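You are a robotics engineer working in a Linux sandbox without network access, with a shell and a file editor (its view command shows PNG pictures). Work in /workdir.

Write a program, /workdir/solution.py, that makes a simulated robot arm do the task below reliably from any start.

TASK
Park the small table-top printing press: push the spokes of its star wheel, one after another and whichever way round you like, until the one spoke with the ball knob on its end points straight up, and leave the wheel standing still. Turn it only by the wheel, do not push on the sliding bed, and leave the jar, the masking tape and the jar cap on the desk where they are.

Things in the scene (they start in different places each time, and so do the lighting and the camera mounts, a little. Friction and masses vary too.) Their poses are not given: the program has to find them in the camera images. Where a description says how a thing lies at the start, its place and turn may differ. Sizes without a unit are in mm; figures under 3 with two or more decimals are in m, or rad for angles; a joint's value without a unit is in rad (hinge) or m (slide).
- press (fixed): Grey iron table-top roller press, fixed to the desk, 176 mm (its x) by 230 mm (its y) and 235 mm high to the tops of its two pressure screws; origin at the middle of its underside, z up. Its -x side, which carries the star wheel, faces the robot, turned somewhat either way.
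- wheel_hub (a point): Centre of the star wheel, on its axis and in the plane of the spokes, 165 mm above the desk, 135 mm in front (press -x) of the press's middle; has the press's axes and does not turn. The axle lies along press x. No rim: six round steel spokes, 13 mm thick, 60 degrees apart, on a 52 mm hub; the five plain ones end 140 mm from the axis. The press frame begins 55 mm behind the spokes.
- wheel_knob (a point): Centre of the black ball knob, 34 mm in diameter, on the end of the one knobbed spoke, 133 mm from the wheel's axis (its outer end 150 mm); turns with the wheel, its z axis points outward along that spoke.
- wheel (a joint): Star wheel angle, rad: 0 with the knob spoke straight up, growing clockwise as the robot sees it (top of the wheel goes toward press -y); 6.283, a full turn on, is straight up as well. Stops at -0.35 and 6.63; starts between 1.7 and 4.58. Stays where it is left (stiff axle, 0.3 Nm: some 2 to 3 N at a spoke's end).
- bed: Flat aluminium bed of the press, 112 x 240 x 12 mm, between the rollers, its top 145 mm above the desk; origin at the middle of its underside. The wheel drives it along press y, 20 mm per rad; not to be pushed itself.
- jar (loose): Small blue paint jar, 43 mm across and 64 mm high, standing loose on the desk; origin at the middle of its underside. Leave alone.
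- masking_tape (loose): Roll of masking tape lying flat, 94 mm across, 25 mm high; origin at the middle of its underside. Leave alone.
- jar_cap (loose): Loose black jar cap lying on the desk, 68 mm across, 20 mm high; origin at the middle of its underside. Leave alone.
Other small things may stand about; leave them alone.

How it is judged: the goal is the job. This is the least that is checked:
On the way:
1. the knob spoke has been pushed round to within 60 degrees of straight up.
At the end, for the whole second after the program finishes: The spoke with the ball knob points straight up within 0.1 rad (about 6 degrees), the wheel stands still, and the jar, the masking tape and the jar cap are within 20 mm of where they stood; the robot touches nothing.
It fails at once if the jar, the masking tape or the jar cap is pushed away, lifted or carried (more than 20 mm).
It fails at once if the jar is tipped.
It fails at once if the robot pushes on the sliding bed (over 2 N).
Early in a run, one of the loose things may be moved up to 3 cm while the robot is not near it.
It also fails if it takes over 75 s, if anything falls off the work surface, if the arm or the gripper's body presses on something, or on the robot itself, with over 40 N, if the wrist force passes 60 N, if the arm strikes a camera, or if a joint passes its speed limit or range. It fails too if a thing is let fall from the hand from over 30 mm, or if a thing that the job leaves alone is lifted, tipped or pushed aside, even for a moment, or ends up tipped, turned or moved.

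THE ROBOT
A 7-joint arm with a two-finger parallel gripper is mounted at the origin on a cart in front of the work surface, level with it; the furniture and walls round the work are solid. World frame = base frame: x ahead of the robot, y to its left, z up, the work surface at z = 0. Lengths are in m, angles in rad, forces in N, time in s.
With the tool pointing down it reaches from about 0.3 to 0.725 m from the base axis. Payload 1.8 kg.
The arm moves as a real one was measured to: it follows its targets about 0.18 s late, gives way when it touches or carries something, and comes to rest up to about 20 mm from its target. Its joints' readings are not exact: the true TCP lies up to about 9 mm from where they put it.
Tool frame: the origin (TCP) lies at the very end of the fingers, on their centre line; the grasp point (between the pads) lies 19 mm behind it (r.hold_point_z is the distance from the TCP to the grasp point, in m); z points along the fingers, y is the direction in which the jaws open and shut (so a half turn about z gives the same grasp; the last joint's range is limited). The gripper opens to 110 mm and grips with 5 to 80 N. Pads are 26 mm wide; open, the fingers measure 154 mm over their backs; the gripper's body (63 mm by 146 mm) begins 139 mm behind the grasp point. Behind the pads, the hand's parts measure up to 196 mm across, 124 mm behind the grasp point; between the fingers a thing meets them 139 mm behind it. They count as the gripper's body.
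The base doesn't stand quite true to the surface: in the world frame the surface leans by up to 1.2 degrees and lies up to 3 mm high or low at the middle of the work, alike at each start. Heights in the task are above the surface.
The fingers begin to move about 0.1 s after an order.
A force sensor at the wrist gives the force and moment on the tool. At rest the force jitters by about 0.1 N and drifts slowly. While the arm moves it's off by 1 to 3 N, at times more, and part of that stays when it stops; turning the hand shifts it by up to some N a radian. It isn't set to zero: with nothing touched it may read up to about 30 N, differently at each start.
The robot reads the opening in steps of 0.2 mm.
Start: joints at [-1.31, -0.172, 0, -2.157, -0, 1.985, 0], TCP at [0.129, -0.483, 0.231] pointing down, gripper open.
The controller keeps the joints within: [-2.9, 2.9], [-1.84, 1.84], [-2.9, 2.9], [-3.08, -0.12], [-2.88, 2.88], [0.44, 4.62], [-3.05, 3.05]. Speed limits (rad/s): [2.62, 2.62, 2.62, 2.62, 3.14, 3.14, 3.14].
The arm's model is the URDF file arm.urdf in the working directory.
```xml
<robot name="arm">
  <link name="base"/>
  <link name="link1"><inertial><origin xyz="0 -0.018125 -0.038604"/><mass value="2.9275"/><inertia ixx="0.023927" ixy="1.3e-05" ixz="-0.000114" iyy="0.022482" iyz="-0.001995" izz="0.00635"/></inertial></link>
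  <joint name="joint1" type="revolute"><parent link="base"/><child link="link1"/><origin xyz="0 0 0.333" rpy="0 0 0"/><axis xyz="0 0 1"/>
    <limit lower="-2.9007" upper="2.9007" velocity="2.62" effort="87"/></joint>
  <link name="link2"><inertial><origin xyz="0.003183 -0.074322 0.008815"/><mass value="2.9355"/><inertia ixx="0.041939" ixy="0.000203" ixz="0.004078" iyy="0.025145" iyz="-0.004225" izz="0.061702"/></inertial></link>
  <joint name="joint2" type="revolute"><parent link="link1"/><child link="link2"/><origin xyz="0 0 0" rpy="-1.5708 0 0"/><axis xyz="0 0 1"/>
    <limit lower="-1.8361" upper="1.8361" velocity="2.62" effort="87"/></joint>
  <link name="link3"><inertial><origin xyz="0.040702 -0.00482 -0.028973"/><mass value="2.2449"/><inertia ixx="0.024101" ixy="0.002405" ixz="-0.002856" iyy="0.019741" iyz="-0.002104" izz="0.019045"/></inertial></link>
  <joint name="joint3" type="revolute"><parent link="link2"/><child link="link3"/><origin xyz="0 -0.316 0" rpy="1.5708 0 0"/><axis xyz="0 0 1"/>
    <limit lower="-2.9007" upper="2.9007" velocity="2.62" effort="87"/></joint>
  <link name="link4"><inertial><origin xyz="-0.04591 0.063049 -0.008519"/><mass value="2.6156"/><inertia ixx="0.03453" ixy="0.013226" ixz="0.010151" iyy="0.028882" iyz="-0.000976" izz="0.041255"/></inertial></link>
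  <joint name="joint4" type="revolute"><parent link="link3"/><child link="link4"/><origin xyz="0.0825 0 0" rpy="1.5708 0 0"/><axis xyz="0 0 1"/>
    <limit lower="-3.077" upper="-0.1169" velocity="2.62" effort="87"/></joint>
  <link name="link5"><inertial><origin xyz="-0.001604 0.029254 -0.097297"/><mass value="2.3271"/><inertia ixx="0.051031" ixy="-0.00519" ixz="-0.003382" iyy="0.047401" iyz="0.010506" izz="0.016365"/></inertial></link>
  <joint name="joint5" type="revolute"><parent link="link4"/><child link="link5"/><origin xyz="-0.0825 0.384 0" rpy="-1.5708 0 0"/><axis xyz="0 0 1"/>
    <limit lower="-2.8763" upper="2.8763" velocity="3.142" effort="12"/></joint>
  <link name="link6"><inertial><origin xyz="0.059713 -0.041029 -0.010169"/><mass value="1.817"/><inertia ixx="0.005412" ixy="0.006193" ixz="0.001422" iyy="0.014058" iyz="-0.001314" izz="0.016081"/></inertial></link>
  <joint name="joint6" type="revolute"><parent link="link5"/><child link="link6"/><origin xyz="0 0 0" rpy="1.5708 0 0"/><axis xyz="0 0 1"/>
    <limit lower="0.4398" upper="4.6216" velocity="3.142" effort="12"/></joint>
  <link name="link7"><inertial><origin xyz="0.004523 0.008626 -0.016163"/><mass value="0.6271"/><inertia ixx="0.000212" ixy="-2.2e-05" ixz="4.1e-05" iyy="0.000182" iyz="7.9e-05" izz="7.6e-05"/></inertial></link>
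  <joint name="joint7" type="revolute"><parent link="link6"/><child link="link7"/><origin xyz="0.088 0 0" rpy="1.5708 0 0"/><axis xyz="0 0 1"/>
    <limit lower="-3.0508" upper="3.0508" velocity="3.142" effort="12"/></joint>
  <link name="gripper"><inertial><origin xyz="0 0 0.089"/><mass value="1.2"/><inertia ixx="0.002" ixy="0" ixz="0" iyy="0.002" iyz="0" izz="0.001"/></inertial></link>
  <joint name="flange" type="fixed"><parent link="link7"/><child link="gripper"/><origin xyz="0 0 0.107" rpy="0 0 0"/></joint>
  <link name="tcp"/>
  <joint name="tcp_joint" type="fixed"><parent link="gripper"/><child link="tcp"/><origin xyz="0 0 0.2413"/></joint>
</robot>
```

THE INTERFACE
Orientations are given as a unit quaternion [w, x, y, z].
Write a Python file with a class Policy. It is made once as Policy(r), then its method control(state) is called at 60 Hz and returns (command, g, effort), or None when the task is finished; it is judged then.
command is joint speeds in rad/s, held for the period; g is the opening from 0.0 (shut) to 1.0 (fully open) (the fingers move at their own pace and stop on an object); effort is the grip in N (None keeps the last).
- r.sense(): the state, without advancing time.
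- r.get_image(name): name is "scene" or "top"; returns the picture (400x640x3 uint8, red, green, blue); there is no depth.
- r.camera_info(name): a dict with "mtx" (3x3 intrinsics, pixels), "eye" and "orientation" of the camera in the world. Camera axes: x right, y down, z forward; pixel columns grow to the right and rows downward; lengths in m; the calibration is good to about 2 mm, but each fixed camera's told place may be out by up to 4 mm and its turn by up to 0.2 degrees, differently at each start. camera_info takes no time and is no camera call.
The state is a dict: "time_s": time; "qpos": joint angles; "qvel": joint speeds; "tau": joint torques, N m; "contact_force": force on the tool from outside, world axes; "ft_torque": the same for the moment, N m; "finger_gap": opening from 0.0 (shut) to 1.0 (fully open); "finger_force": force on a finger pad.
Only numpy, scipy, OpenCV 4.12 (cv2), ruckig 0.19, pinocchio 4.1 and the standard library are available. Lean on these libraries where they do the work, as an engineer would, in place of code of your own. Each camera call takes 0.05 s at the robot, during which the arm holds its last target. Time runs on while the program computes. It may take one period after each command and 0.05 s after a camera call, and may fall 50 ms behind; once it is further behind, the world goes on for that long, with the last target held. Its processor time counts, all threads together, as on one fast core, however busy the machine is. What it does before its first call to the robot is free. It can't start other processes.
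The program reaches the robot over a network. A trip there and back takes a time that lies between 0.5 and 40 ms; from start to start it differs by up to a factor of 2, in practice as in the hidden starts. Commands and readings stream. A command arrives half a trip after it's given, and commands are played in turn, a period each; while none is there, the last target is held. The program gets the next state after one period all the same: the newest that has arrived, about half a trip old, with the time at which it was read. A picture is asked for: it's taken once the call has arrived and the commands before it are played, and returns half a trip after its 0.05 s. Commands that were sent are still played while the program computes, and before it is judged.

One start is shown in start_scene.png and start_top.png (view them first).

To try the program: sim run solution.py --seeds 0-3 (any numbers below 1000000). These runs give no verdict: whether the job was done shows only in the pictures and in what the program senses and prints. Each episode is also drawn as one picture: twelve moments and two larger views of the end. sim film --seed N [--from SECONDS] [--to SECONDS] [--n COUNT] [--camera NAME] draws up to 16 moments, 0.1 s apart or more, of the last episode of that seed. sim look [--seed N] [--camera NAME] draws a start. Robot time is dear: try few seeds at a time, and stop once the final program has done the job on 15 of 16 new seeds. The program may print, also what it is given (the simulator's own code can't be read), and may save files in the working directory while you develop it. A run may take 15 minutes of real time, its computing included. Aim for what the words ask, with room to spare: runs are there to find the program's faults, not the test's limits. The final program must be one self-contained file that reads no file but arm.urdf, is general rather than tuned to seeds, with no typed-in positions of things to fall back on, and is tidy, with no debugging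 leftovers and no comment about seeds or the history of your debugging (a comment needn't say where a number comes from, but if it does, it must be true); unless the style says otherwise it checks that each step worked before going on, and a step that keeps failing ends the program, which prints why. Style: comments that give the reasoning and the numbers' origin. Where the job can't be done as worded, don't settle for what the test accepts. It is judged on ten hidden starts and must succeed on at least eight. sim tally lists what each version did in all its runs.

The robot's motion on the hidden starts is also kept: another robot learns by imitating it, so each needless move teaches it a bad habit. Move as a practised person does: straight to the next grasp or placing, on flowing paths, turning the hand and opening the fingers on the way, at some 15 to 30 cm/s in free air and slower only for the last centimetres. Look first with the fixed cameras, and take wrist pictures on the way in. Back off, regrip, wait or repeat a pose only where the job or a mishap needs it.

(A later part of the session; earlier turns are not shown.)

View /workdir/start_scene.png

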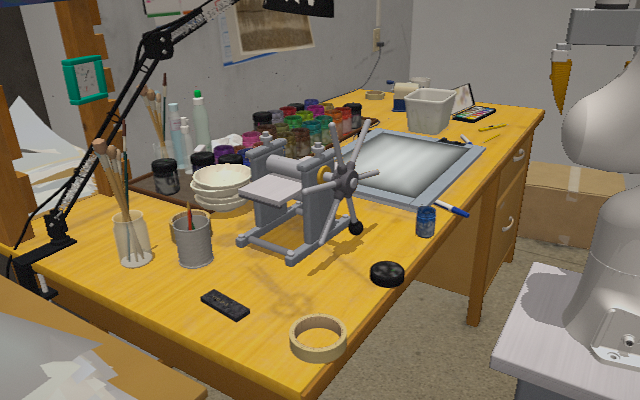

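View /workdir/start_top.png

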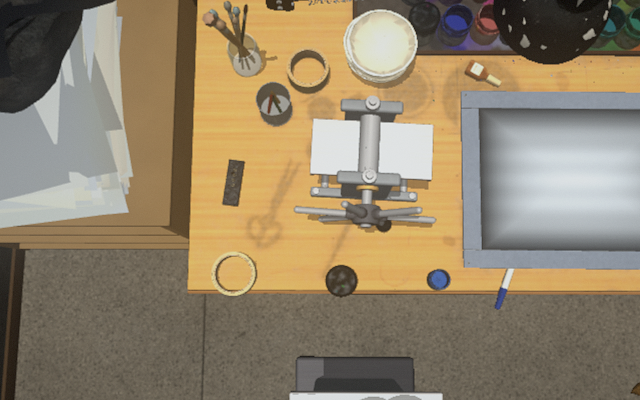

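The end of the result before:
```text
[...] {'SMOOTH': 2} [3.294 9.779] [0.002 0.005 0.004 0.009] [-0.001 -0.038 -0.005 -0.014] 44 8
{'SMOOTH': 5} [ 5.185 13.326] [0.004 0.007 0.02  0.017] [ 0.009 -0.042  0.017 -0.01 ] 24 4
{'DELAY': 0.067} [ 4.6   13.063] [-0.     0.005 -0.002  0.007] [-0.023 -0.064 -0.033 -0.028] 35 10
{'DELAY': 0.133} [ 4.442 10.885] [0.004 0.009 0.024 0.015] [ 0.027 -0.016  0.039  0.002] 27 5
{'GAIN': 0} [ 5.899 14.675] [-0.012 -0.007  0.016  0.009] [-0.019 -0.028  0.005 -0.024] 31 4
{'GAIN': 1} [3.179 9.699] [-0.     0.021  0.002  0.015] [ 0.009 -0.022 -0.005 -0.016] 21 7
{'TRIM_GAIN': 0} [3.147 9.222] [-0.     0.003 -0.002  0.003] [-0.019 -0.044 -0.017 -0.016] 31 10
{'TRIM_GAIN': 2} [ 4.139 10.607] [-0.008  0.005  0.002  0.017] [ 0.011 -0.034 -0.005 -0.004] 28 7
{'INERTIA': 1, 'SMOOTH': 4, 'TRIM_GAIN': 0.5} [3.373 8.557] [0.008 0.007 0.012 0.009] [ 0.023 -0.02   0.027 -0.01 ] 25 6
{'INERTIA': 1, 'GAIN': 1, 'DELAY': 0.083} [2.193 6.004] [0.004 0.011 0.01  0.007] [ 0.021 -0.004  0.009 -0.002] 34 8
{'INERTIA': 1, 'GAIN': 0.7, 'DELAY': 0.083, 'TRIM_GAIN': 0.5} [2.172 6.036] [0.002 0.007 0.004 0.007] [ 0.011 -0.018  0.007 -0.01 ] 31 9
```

```bash
cd /workdir; python3 - <<'E'
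s=open('solution.py').read()
s=s.replace("np.tanh(speed / self.V0)","np.tanh(speed / 0.12)").replace("+ self.INERTIA * pin.crba","+ pin.crba").replace("    V0, INERTIA = 0.08, 0.5\n","")
s=s.replace("DELAY = 0.10","DELAY = 0.085").replace("= 0.5, 1.0, 0.03","= 0.7, 0.5, 0.03")
a=s.index("        if resting:\n            # Off the last");b=s.index("        touch, brake")
s=s[:a]+'''        before = on_wheel(way, entry - 0.1, -0.085, 0.125)
        if resting:
            # Off the last spoke and round the front of the next one in one loop.
            off = on_wheel(resting[0], self.phase(resting[0]) - 0.2, -0.07, 0.12)
            reach = bezier(self.pose, off, before, inside), RETURN_SPEED
        else:
            reach = bezier(self.pose, before + 0.02 * OUT + 0.04 * UP, before, inside), AIR_SPEED
'''+s[b:]
s=s.replace("(*reach, 0.7 * reach[1])","(*reach, PUSH_SPEED)")
open('solution.py','w').write(s)
E
python3 -c "
import pinocchio as pin,numpy as np
m=pin.buildModelFromUrdf('arm.urdf');M=pin.crba(m,m.createData(),np.ones(7));print(abs(M-M.T).max())"
OMP_NUM_THREADS=1 python3 off.py
```

View /workdir/z.png

```text
0.0
(0.42, 0.06) -0.38 1.7 T 7.6 looks [-1.04  -0.014 -0.014] err [7.39 8.03 6.67] front 26.04 other 51.58 body 58.94 frame 49.06 back -0.0 q4 -2.83 cmd 1.42 perp [1.85 4.82] jerk 10.98
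(0.42, 0.06) -0.38 3.1 T 8.3 looks [-1.05  -0.004 -0.004] err [7.31 7.52 6.58] front 20.81 other 50.99 body 58.11 frame 49.06 back -0.0 q4 -2.98 cmd 1.34 perp [2.06 4.43] jerk 12.93
(0.42, 0.06) -0.38 3.2 T 9.12 looks [1.037 0.003 0.003] err [7.38 8.6  6.03] front 17.11 other 51.92 body 23.58 frame 49.82 back 0.0 q4 -2.85 cmd 1.3 perp [1.76 5.  ] jerk 13.69
(0.42, 0.06) -0.38 4.58 T 7.53 looks [1.025 0.009 0.009] err [7.44 9.02 6.07] front 24.32 other 51.65 body 59.65 frame 49.33 back 0.0 q4 -2.85 cmd 1.42 perp [2.05 3.86] jerk 14.0
(0.42, -0.05) 0.45 1.7 T 7.22 looks [-1.048  0.004  0.004] err [6.86 9.73 6.22] front 26.35 other 51.11 body 58.28 frame 50.64 back -0.0 q4 -2.85 cmd 1.34 perp [1.73 3.85] jerk 13.55
(0.42, -0.05) 0.45 3.1 T 8.15 looks [-1.048 -0.    -0.   ] err [7.08 9.66 6.19] front 17.05 other 51.4 body 58.33 frame 50.58 back -0.0 q4 -2.85 cmd 1.49 perp [1.53 3.58] jerk 13.65
(0.42, -0.05) 0.45 3.2 T 8.6 looks [1.047 0.007 0.007] err [7.95 8.6  6.16] front 15.59 other 52.04 body 58.62 frame 49.13 back 0.0 q4 -3.05 cmd 1.39 perp [2.09 5.42] jerk 72.94
(0.42, -0.05) 0.45 4.58 T 7.17 looks [1.037 0.017 0.017] err [7.99 7.27 6.21] front 24.0 other 52.89 body 59.46 frame 49.06 back 0.0 q4 -2.84 cmd 1.35 perp [2.23 4.61] jerk 11.0
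(0.42, 0.14) 0.1 1.7 T 7.85 looks [-1.042 -0.004 -0.004] err [6.36 8.61 6.5 ] front 26.35 other 50.11 body 58.34 frame 49.4 back -0.0 q4 -2.79 cmd 1.41 perp [2.12 4.81] jerk 10.94
(0.42, 0.14) 0.1 3.1 T 8.58 looks [-1.04  -0.006 -0.006] err [6.5  9.1  6.44] front 19.88 other 50.12 body 58.32 frame 49.21 back -0.0 q4 -2.79 cmd 1.31 perp [1.83 4.72] jerk 10.83
(0.42, 0.14) 0.1 3.2 T 9.33 looks [ 1.039 -0.009 -0.009] err [7.01 8.45 7.48] front 19.02 other 50.59 body 57.79 frame 50.01 back 0.0 q4 -2.83 cmd 1.56 perp [2.03 5.33] jerk 21.92
(0.42, 0.14) 0.1 4.58 T 7.78 looks [1.027 0.003 0.003] err [6.99 7.91 7.57] front 22.72 other 51.55 body 58.79 frame 49.43 back 0.0 q4 -2.8 cmd 1.42 perp [1.97 5.33] jerk 12.07
(0.56, 0) 0.1 1.7 T 7.7 looks [-1.066  0.014  0.014] err [6.72 9.04 5.62] front 25.67 other 50.52 body 57.89 frame 49.57 back -0.0 q4 -2.53 cmd 1.14 perp [1.89 4.97] jerk 9.99
(0.56, 0) 0.1 3.1 T 8.55 looks [-1.064  0.014  0.014] err [6.77 9.6  5.55] front 21.06 other 50.45 body 57.83 frame 50.49 back -0.0 q4 -2.52 cmd 1.14 perp [1.92 4.99] jerk 9.88
(0.56, 0) 0.1 3.2 T 9.07 looks [1.037 0.003 0.003] err [7.61 8.8  5.69] front 16.86 other 51.01 body 58.32 frame 49.51 back 0.0 q4 -2.67 cmd 1.2 perp [1.98 5.12] jerk 10.02
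(0.56, 0) 0.1 4.58 T 7.62 looks [1.035 0.005 0.005] err [7.61 8.17 5.78] front 22.93 other 51.27 body 58.71 frame 49.72 back 0.0 q4 -2.56 cmd 1.15 perp [2.06 5.21] jerk 9.54
(0.45, 0.1) 0.55 1.7 T 7.75 looks [-1.044 -0.004 -0.004] err [7.21 8.43 7.75] front 25.22 other 51.11 body 58.25 frame 49.72 back -0.0 q4 -2.76 cmd 1.3 perp [1.94 5.08] jerk 12.08
(0.45, 0.1) 0.55 3.1 T 8.68 looks [-1.044 -0.002 -0.002] err [7.37 8.27 7.73] front 18.73 other 50.99 body 58.05 frame 50.64 back -0.0 q4 -2.75 cmd 1.25 perp [1.75 5.08] jerk 11.77
(0.45, 0.1) 0.55 3.2 T 9.12 looks [1.047 0.003 0.003] err [7.57 8.59 6.89] front 14.83 other 50.8 body 58.21 frame 48.85 back 0.0 q4 -2.94 cmd 1.37 perp [1.83 5.21] jerk 10.9
(0.45, 0.1) 0.55 4.58 T 7.72 looks [1.035 0.015 0.015] err [7.79 7.86 6.99] front 24.21 other 51.8 body 59.31 frame 48.89 back 0.0 q4 -2.75 cmd 1.35 perp [2.33 5.29] jerk 10.91
```

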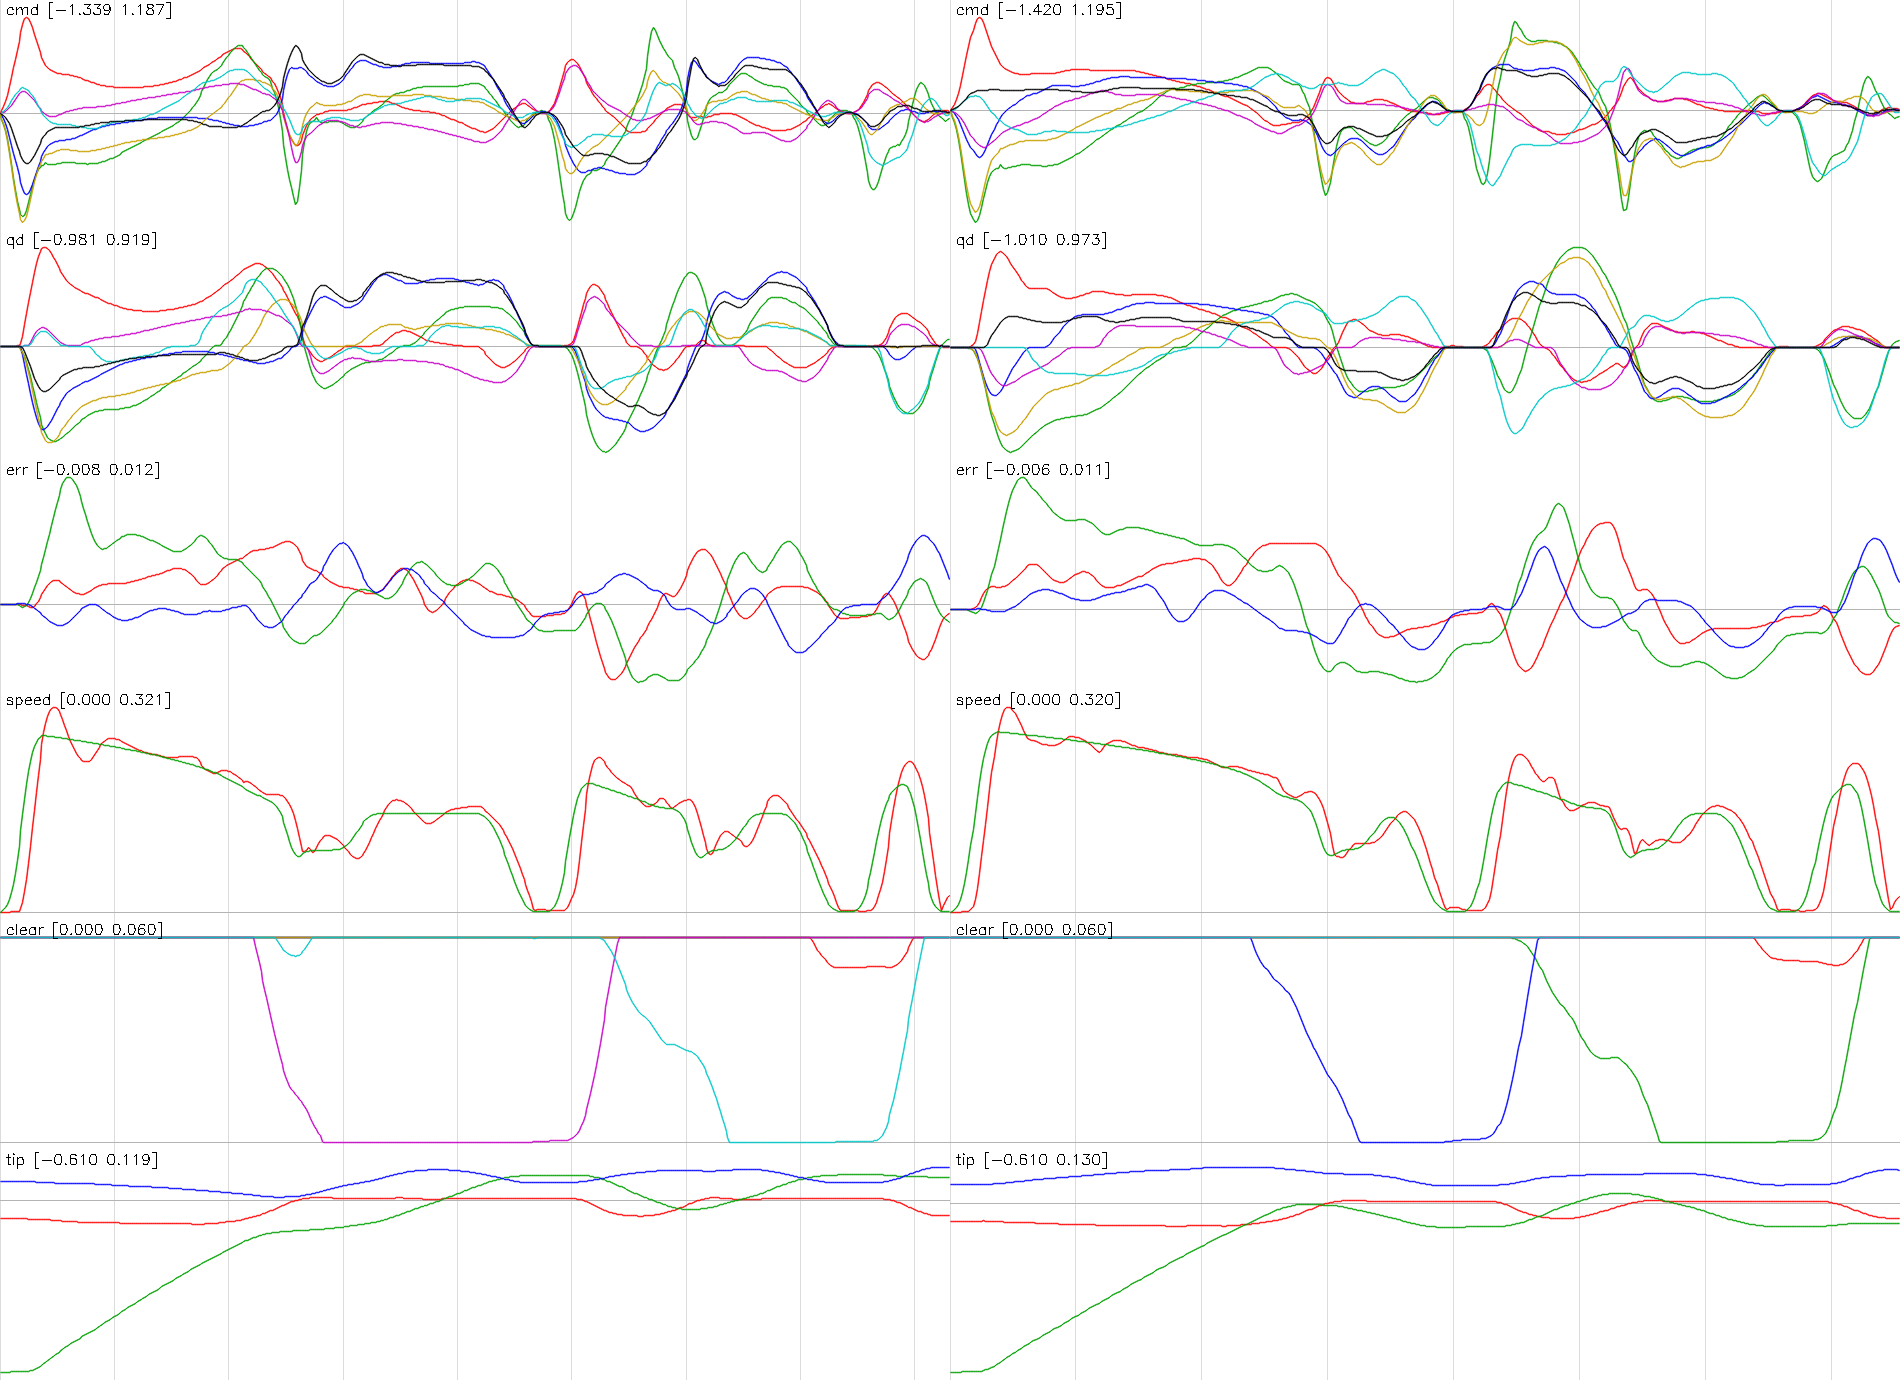

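```bash
cd /workdir; python3 - <<'E'
s=open('solution.py').read()
s=s.replace('''            reach = bezier(self.pose, before + 0.02 * OUT + 0.04 * UP, before, inside), AIR_SPEED
''','''            # In at the height of the wheel's top, which keeps the gripper's body above the spokes.
            high = before + (HUB[2] + 0.16 - before[2]) * UP
            reach = bezier(self.pose, high, before, inside), AIR_SPEED
''')
open('solution.py','w').write(s)
E
cat > sweep.py <<'E'
from off import *
from multiprocessing import Pool
S.print=lambda *a:None
def ev(i):
    g=np.random.default_rng(i);pk=lambda a,b:g.choice([a,b,g.uniform(a,b)])
    x,y,yaw=pk(.555,.69),pk(-.03,.16),pk(-.38,.53);ang=g.choice([3.12,3.16,g.uniform(1.7,4.58),g.uniform(1.7,4.58)])
    e=g.normal(size=3);e*=g.uniform(.003,.011)/np.linalg.norm(e)
    r=episode((x-.135*np.cos(yaw),y-.135*np.sin(yaw)),yaw,ang,err=e,delay=int(g.integers(4,8)));r['case']=np.r_[x,y,yaw,ang,e*1e3];return r
R=Pool(4).map(ev,range(160))
for k in('front','other','body','frame','back','q4'):
    o=np.argsort([r[k] for r in R])[:4];print(k,np.array([R[i][k] for i in o]),R[o[0]]['case'])
print(np.bincount([len(r['looks']) for r in R]),max(abs(r['looks'][-1]) for r in R),max(r['jerk'] for r in R))
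for r in R:
    if len(r['looks'])>3:print(r['case'],r['looks'])
E
OMP_NUM_THREADS=1 python3 sweep.py
cat > logger.py <<'E'


import pickle
_P = Policy
class _R:
    def __init__(s, r, log): s.r, s.log = r, log
    def get_image(s, n):
        im = s.r.get_image(n); s.log['im'].append((n, im, s.r.camera_info(n), len(s.log['st']))); return im
    def __getattr__(s, a): return getattr(s.r, a)
class Policy(_P):
    def __init__(s, r):
        s.log = {'im': [], 'st': []}
        _P.__init__(s, _R(r, s.log))
    def look(s, names, span):
        if not hasattr(s, 'said'): s.said = print('press', np.round(s.press.state[[0,1,5,6]], 3).tolist(), round(s.press.support, 2))
        ok = _P.look(s, names, span)
        print('t %.2f' % s.state['time_s'], names, 'left %.3f sup %.2f' % (s.turn_left(), s.press.support), 'off mm', np.round(1e3*(s.press.to_press(s.arm.pose(s.state['qpos']).translation) - s.pose[:3]), 1))
        return ok
    def control(s, st):
        c = _P.control(s, st)
        a = s.arm
        if hasattr(a, 'wanted'): s.log['st'].append((dict(st), a.wanted.copy(), a.target.copy()))
        if c is None:
            s.log['press'] = s.press.state
            f = 'data/run_%d.pkl' % (abs(s.log['im'][0][2]['eye'][0]) * 1e7)
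            pickle.dump(s.log, open(f, 'wb')); print(f)
        return c
E
cat solution.py logger.py > dev.py
```

```text
front [3.839 4.241 4.625 6.049] [ 0.69   0.16  -0.38   3.16  -6.744  2.695  6.564]
other [-5.902 10.716 38.049 39.635] [ 0.647  0.16  -0.38   3.16  -1.903  1.541  3.776]
body [-1.84  12.037 14.666 29.659] [ 0.69   0.16  -0.38   3.16  -6.744  2.695  6.564]
frame [0. 0. 0. 0.] [ 0.647  0.16  -0.38   3.16  -1.903  1.541  3.776]
back [-0.2   -0.068  0.     0.   ] [ 0.69   0.16  -0.38   3.16  -6.744  2.695  6.564]
q4 [-3.057 -3.056 -3.055 -3.05 ] [ 0.555  0.003  0.53   3.16   0.199  8.703 -5.699]
[  0   0   0 154   0   1   0   0   0   0   0   0   0   0   0   0   5] 3.12 216.00000000000003
[ 0.69   0.16  -0.38   3.16  -6.744  2.695  6.564] [np.float64(2.967), np.float64(2.967), np.float64(2.967), np.float64(2.967), np.float64(2.967), np.float64(2.967), np.float64(2.967), np.float64(2.967), np.float64(2.967), np.float64(2.967), np.float64(2.967), np.float64(2.967), np.float64(2.967), np.float64(2.967), np.float64(2.967), np.float64(2.967)]
[ 0.647  0.16  -0.38   3.16  -1.903  1.541  3.776] [np.float64(2.169), np.float64(2.151), np.float64(1.069), np.float64(-0.003), np.float64(-0.003)]
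[ 0.69   0.16  -0.38   3.211  1.63  -1.816  7.549] [np.float64(2.927), np.float64(2.927), np.float64(2.927), np.float64(2.927), np.float64(2.927), np.float64(2.927), np.float64(2.927), np.float64(2.927), np.float64(2.927), np.float64(2.927), np.float64(2.927), np.float64(2.927), np.float64(2.927), np.float64(2.927), np.float64(2.927), np.float64(2.927)]
[ 0.69   0.152 -0.38   3.423 -4.133 -3.676  0.211] [np.float64(2.86), np.float64(2.86), np.float64(2.86), np.float64(2.86), np.float64(2.86), np.float64(2.86), np.float64(2.86), np.float64(2.86), np.float64(2.86), np.float64(2.86), np.float64(2.86), np.float64(2.86), np.float64(2.86), np.float64(2.86), np.float64(2.86), np.float64(2.86)]
[ 0.69  -0.03   0.53   3.12   5.456 -3.187 -3.246] [np.float64(-3.12), np.float64(-3.12), np.float64(-3.12), np.float64(-3.12), np.float64(-3.12), np.float64(-3.12), np.float64(-3.12), np.float64(-3.12), np.float64(-3.12), np.float64(-3.12), np.float64(-3.12), np.float64(-3.12), np.float64(-3.12), np.float64(-3.12), np.float64(-3.12), np.float64(-3.12)]
[ 0.69   0.16  -0.38   3.215  0.047 -2.583  5.68 ] [np.float64(2.939), np.float64(2.939), np.float64(2.939), np.float64(2.939), np.float64(2.939), np.float64(2.939), np.float64(2.939), np.float64(2.939), np.float64(2.939), np.float64(2.939), np.float64(2.939), np.float64(2.939), np.float64(2.939), np.float64(2.939), np.float64(2.939), np.float64(2.939)]
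```

```bash
cd /workdir; python3 - <<'E'
s=open('solution.py').read()
s=s.replace('''            spoke = 2 if abs(left) > PITCH + self.MAX_SLIP else 1
''','''            spoke = self.choose_spoke(way, abs(left))
''')
s=s.replace('''            # Every stroke ends with its spoke 60 degrees past the top. Spoke n is n places ahead of the
            # knob's, so spoke 1 brings the knob upright; for a long turn spoke 2 is pushed first.
''','')
s=s.replace("self.LEAD if spoke == 2 else","self.LEAD if spoke > 1 else")
s=s.replace('''    def stroke(self''','''    def choose_spoke(self, way, turn):
        """The spoke to push next, counted ahead of the knob's.

        Every stroke ends with its spoke 60 degrees past the top, so spoke 1 brings the knob upright. For a
        longer turn spoke 2 goes first, unless it is so low on the rising side that the arm would be strained."""
        if turn < PITCH + self.MAX_SLIP:
            return 1
        start = 2 * PITCH - turn
        easy = all(self.arm.reaches(*self.in_world(pose)) for pose in entry_poses(way, start, TIP_DEPTH))
        return 2 if easy or start > -self.MAX_SLIP else 3

    def stroke(self''')
a=s.index("        # Enter some 20 mm");b=s.index("        if resting:\n            # Off")
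s=s[:a]+"        before, inside = entry_poses(way, start, depth)\n"+s[b:]
s=s.replace("arc(way, entry, touch, depth)","arc(way, entry_phase(start), touch, depth)")
s=s.replace('''def arc(way''','''def entry_phase(start):
    """Some 20 mm behind the spoke at phase `start`; further for a rising one, which leans toward the hand."""
    return start - 0.30 - 0.15 * max(0, -start)


def entry_poses(way, start, depth):
    """The poses before the wheel and in it by which the fingers get behind the spoke at phase `start`."""
    entry = entry_phase(start)
    return on_wheel(way, entry - 0.1, -0.085, 0.125), on_wheel(way, entry, depth)


def arc(way''')
s=s.replace('''    def rods(self, q)''','''    @staticmethod
    def reaches(position, rotation):
        """Whether the elbow is well off its limit and well short of straight at this tool pose.

        That depends on how far the last joint (0.348 behind the TCP in the URDF) is from the shoulder."""
        return 0.31 < np.linalg.norm(position - 0.348 * rotation[:, 2] - [0, 0, 0.333]) < 0.72

    def rods(self, q)''')
s=s.replace('''self.press.to_world(pose[:3]), self.press.R @ hand_rotation(pose))
        return True''','''*self.in_world(pose))
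        return True''')
s=s.replace('''    def phase(self, way)''','''    def in_world(self, pose):
        return self.press.to_world(pose[:3]), self.press.R @ hand_rotation(pose)

    def phase(self, way)''')
open('solution.py','w').write(s)
s=open('off.py').read()
s=s.replace("looks.append(round(P.turn_left(),3))","looks.append(round(float(P.turn_left()),3))").replace("[(way*1)%6,(way*2)%6]","[(way*1)%6,(way*2)%6,3]").replace("cmd=abs(c).max()","nq4=-q[:,3].max(),cmd=abs(c).max()")
open('off.py','w').write(s)
E
sed -i "s/'q4'):/'q4','nq4'):/" sweep.py; OMP_NUM_THREADS=1 python3 sweep.py
```

```text
front [6.1   7.457 7.538 8.973] [ 0.555  0.112 -0.38   3.25  -6.23  -7.385  5.034]
other [38.049 39.871 40.174 42.496] [ 0.69   0.16   0.53   3.279  3.178  6.354 -5.477]
body [46.977 49.52  51.682 52.403] [ 0.555  0.016 -0.38   3.16   4.793  2.777 -8.673]
frame [38.715 38.893 39.827 39.88 ] [ 0.69  -0.03  -0.38   3.447  5.215 -3.875 -6.968]
back [ 0.  0.  0. -0.] [ 0.69  -0.03  -0.38   3.447  5.215 -3.875 -6.968]
q4 [-2.881 -2.867 -2.853 -2.851] [ 0.561  0.16  -0.38   2.366  1.156 -3.726 -1.389]
nq4 [1.356 1.408 1.428 1.45 ] [ 0.587  0.107 -0.38   3.16  -0.966 -2.96  -6.257]
[  0   0   0 124  36] 0.024 27.712615093310777
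[ 0.555 -0.03   0.53   3.798  5.847  2.125 -4.185] [2.019, 1.061, 0.005, 0.005]
[ 0.639  0.117 -0.38   3.16   4.67  -1.715 -2.162] [2.051, 1.053, 0.003, 0.003]
[ 0.589  0.006  0.53   3.16  -2.406 -0.196  1.819] [2.115, 1.047, 0.003, 0.003]
[ 0.555  0.16  -0.38   3.16  -4.474 -4.962  4.618] [2.093, 1.053, 0.003, 0.003]
[ 0.69  -0.03  -0.38   3.16   6.672 -1.879 -3.705] [2.035, 1.053, 0.001, 0.001]
[ 0.555  0.115 -0.38   3.12  -4.995  1.732 -1.948] [-2.08, -1.04, -0.0, -0.0]
[ 0.69   0.16   0.53   3.12  -0.523  6.076 -7.028] [-2.022, -1.044, 0.006, 0.006]
[ 0.587  0.16  -0.38   2.64   4.005  0.359  2.974] [-2.076, -1.06, -0.0, -0.0]
[ 0.601  0.16  -0.38   3.12  -0.386  3.248  2.794] [-2.102, -1.044, -0.0, -0.0]
[ 0.69   0.16  -0.38   3.16  -6.744  2.695  6.564] [2.155, 1.051, 0.003, 0.003]
[ 0.661  0.074  0.506  3.12  10.145  3.198  2.349] [-2.106, -1.046, -0.0, -0.0]
[ 0.647  0.16  -0.38   3.16  -1.903  1.541  3.776] [2.125, 1.053, 0.001, 0.001]
[ 0.69   0.016  0.53   2.579  1.505 -5.71  -4.248] [-2.071, -1.065, 0.003, 0.003]
[ 0.634 -0.008  0.53   3.12  -2.865  5.696  0.664] [-2.076, -1.044, 0.002, 0.002]
[ 0.606  0.098 -0.38   3.16   3.829  4.918 -5.549] [2.053, 1.053, 0.009, 0.009]
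[ 0.69   0.16   0.53   3.12  -8.614 -3.454 -1.859] [-2.122, -1.036, 0.002, 0.002]
[ 0.69  -0.03   0.53   2.594  9.194  2.65   3.705] [-2.11, -1.058, -0.0, -0.0]
[ 0.622 -0.03   0.516  3.12   1.102 -2.124 -2.735] [-2.102, -1.04, 0.004, 0.004]
[ 0.69   0.16  -0.38   3.211  1.63  -1.816  7.549] [2.135, 1.051, 0.005, 0.005]
[ 0.69   0.16  -0.076  3.16   4.157 -7.087 -3.839] [2.003, 1.051, 0.005, 0.005]
[ 0.679 -0.03   0.53   3.12   1.732 -1.889  2.127] [-2.102, -1.05, -0.002, -0.002]
[ 0.555  0.003  0.53   3.16   0.199  8.703 -5.699] [2.051, 1.039, 0.005, 0.005]
[ 0.636 -0.03   0.53   3.12  -0.482 -3.222 -2.673] [-2.096, -1.046, 0.002, 0.002]
[ 0.555  0.013  0.53   3.16   1.042  2.286 -4.388] [2.073, 1.045, -0.001, -0.001]
[ 0.641 -0.012  0.53   3.16   3.22   6.34   2.218] [2.089, 1.049, 0.003, 0.003]
[ 0.555  0.16  -0.38   3.12  -0.833 -2.513 -3.265] [-2.076, -1.046, -0.0, -0.0]
[ 0.69   0.152 -0.38   3.423 -4.133 -3.676  0.211] [2.064, 1.054, 0.004, 0.004]
[ 0.69   0.126 -0.38   3.323 -0.504  1.852 -3.602] [2.069, 1.055, 0.001, 0.001]
[ 0.555 -0.03   0.53   3.32   2.863 -1.534  0.3  ] [2.047, 1.049, 0.009, 0.009]
[ 0.69  -0.03   0.53   3.12   5.456 -3.187 -3.246] [-2.092, -1.046, 0.002, 0.002]
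[ 0.555 -0.017 -0.38   3.12   8.368 -3.913  0.03 ] [-2.092, -1.042, 0.004, 0.004]
[ 0.555 -0.03   0.53   3.16  -2.294 -6.657  6.599] [2.121, 1.049, 0.001, 0.001]
[ 0.555 -0.03   0.53   3.16   2.154  3.588  1.584] [2.109, 1.041, 0.001, 0.001]
[ 0.566 -0.03   0.53   3.16   5.451  6.076  5.455] [2.115, 1.057, 0.001, 0.001]
[ 0.69   0.16  -0.38   3.215  0.047 -2.583  5.68 ] [2.117, 1.053, 0.005, 0.005]
[ 0.555 -0.03   0.53   3.16   6.876  6.407 -4.987] [2.045, 1.053, 0.001, 0.001]
```

```bash
cd /workdir; cat solution.py logger.py > dev.py; sim run dev.py --seeds 2-5
```

```text
seed 2: ran (10.77 s, 0.07 s of it while the program computed)
  peaks (forces smoothed over 0.04 s; joint_speed as a share of its limit): {'wrist_N': 4.53, 'joint_speed': 0.37}
  printed:
    press [0.588, 0.054, -0.335, 3.431] 0.93
    t 5.79 ['scene'] left 1.015 sup 0.90 off mm [-1.6  1.1 -0.1]
    t 8.45 ['scene'] left -0.010 sup 0.88 off mm [-1.  -0.8 -0. ]
    t 9.37 ('scene', 'top') left -0.011 sup 0.91 off mm [-2.5 -3.2  3.4]
    Parked: the knob is -0.011 rad from straight up.
    data/run_324029.pkl
seed 3: ran (9.99 s, 0.14 s of it while the program computed)
  peaks (forces smoothed over 0.04 s; joint_speed as a share of its limit): {'wrist_N': 4.72, 'joint_speed': 0.44}
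  printed:
    press [0.598, 0.007, 0.351, 1.967] 0.98
    t 4.12 ['scene'] left -1.183 sup 0.54 off mm [ 0.2 -4.5  1.6]
    The wheel was not seen well past the hand.
    t 5.04 ('scene', 'top') left -1.063 sup 0.92 off mm [-2.1  2.1  4.1]
    t 7.67 ['scene'] left -0.035 sup 0.79 off mm [-0.2 -0.5  0.5]
    t 8.59 ('scene', 'top') left -0.033 sup 0.92 off mm [-2.7  2.1  4. ]
    Parked: the knob is -0.033 rad from straight up.
    data/run_412431.pkl
seed 4: ran (10.7 s, 0.14 s of it while the program computed)
  peaks (forces smoothed over 0.04 s; joint_speed as a share of its limit): {'wrist_N': 4.55, 'joint_speed': 0.38}
  printed:
    press [0.626, 0.102, 0.324, 3.447] 0.94
    t 5.57 ['scene'] left 1.065 sup 0.96 off mm [-1.5  1.1  0.5]
    t 8.32 ['scene'] left -0.009 sup 0.85 off mm [-1.3  0.7  1. ]
    t 9.30 ('scene', 'top') left -0.000 sup 0.95 off mm [-2.4  0.1  4.8]
    Parked: the knob is -0.000 rad from straight up.
    data/run_477990.pkl
seed 5: ran (9.26 s, 0.21 s of it while the program computed)
  peaks (forces smoothed over 0.04 s; joint_speed as a share of its limit): {'wrist_N': 5.38, 'joint_speed': 0.38}
  printed:
    press [0.566, -0.01, 0.002, 1.856] 0.96
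    t 4.08 ['scene'] left -1.056 sup 0.99 off mm [ 0.7 -3.4  1.5]
    t 6.81 ['scene'] left 0.004 sup 0.93 off mm [-0.5 -1.9  1.4]
    t 7.78 ('scene', 'top') left 0.006 sup 0.98 off mm [-2.8 -0.4  3.5]
    Parked: the knob is +0.006 rad from straight up.
    data/run_425020.pkl
seed 2 drawn, picture: /workdir/pics/film_22_2.png
seed 3 drawn, picture: /workdir/pics/film_22_3.png
seed 4 drawn, picture: /workdir/pics/film_22_4.png
seed 5 drawn, picture: /workdir/pics/film_22_5.png
4 run
```

```bash
cd /workdir; cat > tr.py <<'E'
import pickle,sys,numpy as np,cv2,solution as S
class R:
    def __init__(s,e):s.e=e
    def get_image(s,n):return s.e[1]
    def camera_info(s,n):return s.e[2]
def load(fn):
    L=pickle.load(open(fn,'rb'));V=[S.View(R(e),e[0]) for e in L['im']];P=S.Press(V[0],V[1]);return L,V,P
if __name__=='__main__':
    L,V,P=load(sys.argv[1]);arm=S.Arm();ims=[]
    for i,ang in((2,1.183),(2,1.063),(5,.035)):
        e=L['im'][i];v=V[i];P.state[6]=ang
        rods=[(P.to_press(a),P.to_press(b),r) for a,b,r in arm.rods(L['st'][e[3]-1][0]['qpos'])]
        p,t,_=P.outline(P.to_press(v.eye),True,rods);uv,_=P.pixels(v,p,t)
        c=v.project(P.to_world(S.HUB)).astype(int);x0,y0=c[0]-60,c[1]-110
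        im=cv2.resize(e[1][y0:y0+200,x0:x0+120,::-1],None,fx=5,fy=5,interpolation=cv2.INTER_CUBIC)
        for u in uv:cv2.circle(im,tuple(np.round(((u-[x0,y0]+.5)*5-.5)*16).astype(int)),24,(0,0,255),-1,cv2.LINE_AA,4)
        ims.append(im)
    cv2.imwrite('z.png',np.hstack(ims))
E
python3 tr.py data/run_412431.pkl
```

View /workdir/z.png

View /workdir/pics/film_22_3.png

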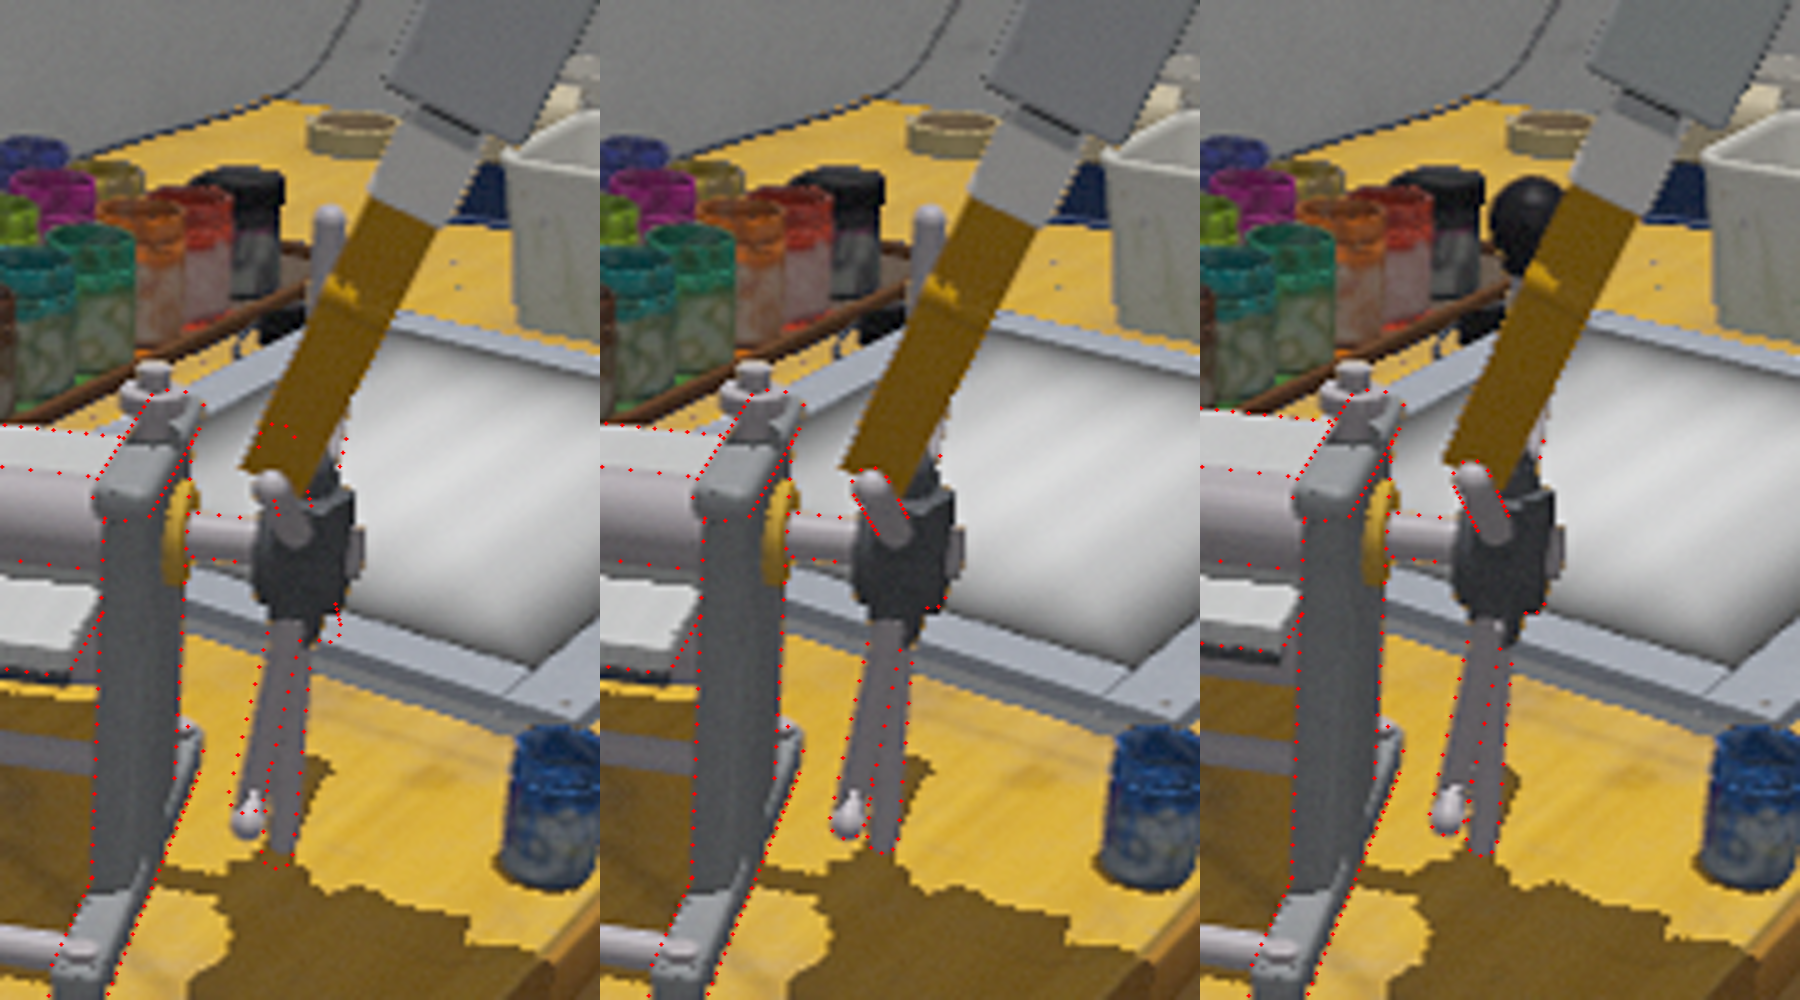

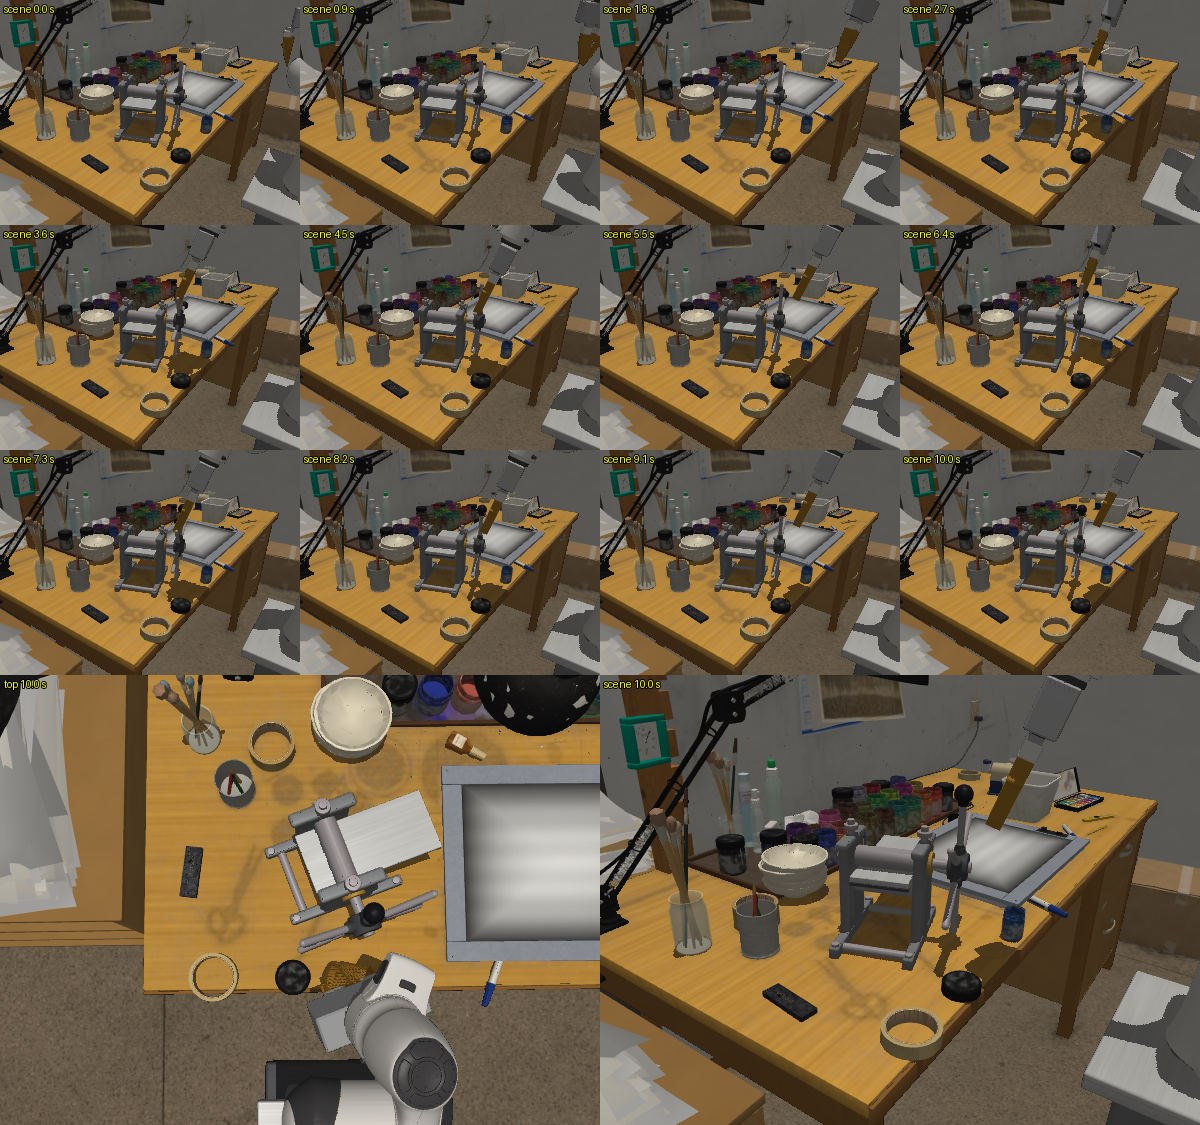

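```bash
cd /workdir; python3 - <<'E'
s=open('solution.py').read()
s=s.replace('''        score = np.zeros(len(angles))
        for view in views:''','''        rods = [HUB_BALL, *arm]
        score = np.zeros(len(angles))
        for view in views:''')
s=s.replace("# Points that the arm hides get","# Points that the hub or the arm hides get")
s=s.replace("in_sight(points, eye, [], arm)","in_sight(points, eye, [], rods)").replace("in_sight(disc[0], eye, [], arm)","in_sight(disc[0], eye, [], rods)")
s=s.replace("rods = [(HUB, HUB, HUB_R), (ROLLER","rods = [HUB_BALL, (ROLLER")
s=s.replace("SOCKET_R, SOCKET_END = 0.010, 0.045\n","SOCKET_R, SOCKET_END = 0.010, 0.045\nHUB_BALL = (HUB, HUB, HUB_R + 0.004)  # hides about what the hub and its sockets hide\n")
s=s.replace("((0, 0, -0.01), (0, 0, -0.06), 0.022), ((0, 0, -0.07), (0, 0, -0.15), 0.035)","((0, 0, -0.015), (0, 0, -0.06), 0.018), ((0, 0, -0.07), (0, 0, -0.15), 0.028)")
s=s.replace("def look(self, names, span):","def look(self, span):").replace("for name in names], span","for name in CAMERAS], span")
s=s.replace('self.look(["scene"], (before, expected)):  # the arm is in the top camera\'s way','self.look((before, expected)):').replace("self.look(CAMERAS, span)","self.look(span)")
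open('solution.py','w').write(s)
s=open('logger.py').read()
s=s.replace("look(s, names, span)","look(s, span)").replace(" names,","")
open('logger.py','w').write(s)
s=open('off.py').read().replace("def look(n,sp)","def look(sp)");open('off.py','w').write(s)
E
cat > tr2.py <<'E'
from tr import *
import glob,time
arm=S.Arm()
for fn in sorted(glob.glob('data/run_*')):
    L,V,P=load(fn);o=[]
    for e,v in list(zip(L['im'],V))[2:]:
        t=time.process_time()
        P.track([v],S.STOPS,arm.rods(L['st'][e[3]-1][0]['qpos']));o.append('%s %.3f (%.2f)'%(e[0][0],(P.angle+1)%(2*np.pi)-1,P.support))
    print(fn,*o,sep=' | ')
E
python3 tr2.py; python3 plot.py data/run_324029.pkl data/run_425020.pkl
```

View /workdir/z.png

```text
data/run_324029.pkl | s 5.268 (0.90) | s 0.012 (0.89) | s 0.012 (0.87) | t 0.008 (1.00)
data/run_365845.pkl | s -0.987 (0.79) | s 0.057 (0.76) | s 0.057 (0.74) | t 0.047 (0.97)
data/run_412431.pkl | s 1.060 (0.75) | s 1.056 (0.90) | t 1.052 (0.93) | s 0.035 (0.80) | s 0.038 (0.90) | t 0.028 (0.97)
data/run_425020.pkl | s 1.055 (0.95) | s -0.004 (0.95) | s -0.002 (0.97) | t -0.011 (0.98)
data/run_477990.pkl | s 5.218 (0.94) | s 0.018 (0.82) | s 0.014 (0.81) | t -0.002 (0.98)
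data/run_518210.pkl | s 0.989 (0.89) | s -0.076 (0.85) | s -0.072 (0.89) | t -0.082 (0.98)
0 0.23 0.0098 | 1 0.29 0.0149 | 2 0.22 0.0099 | 3 0.29 0.0158 | 4 0.25 0.0094 | 5 0.25 0.0179 | 6 0.26 0.0097 | 
0 0.22 0.0093 | 1 0.29 0.0171 | 2 0.23 0.0106 | 3 0.29 0.0153 | 4 0.28 0.0093 | 5 0.24 0.0128 | 6 0.25 0.0117 |
```

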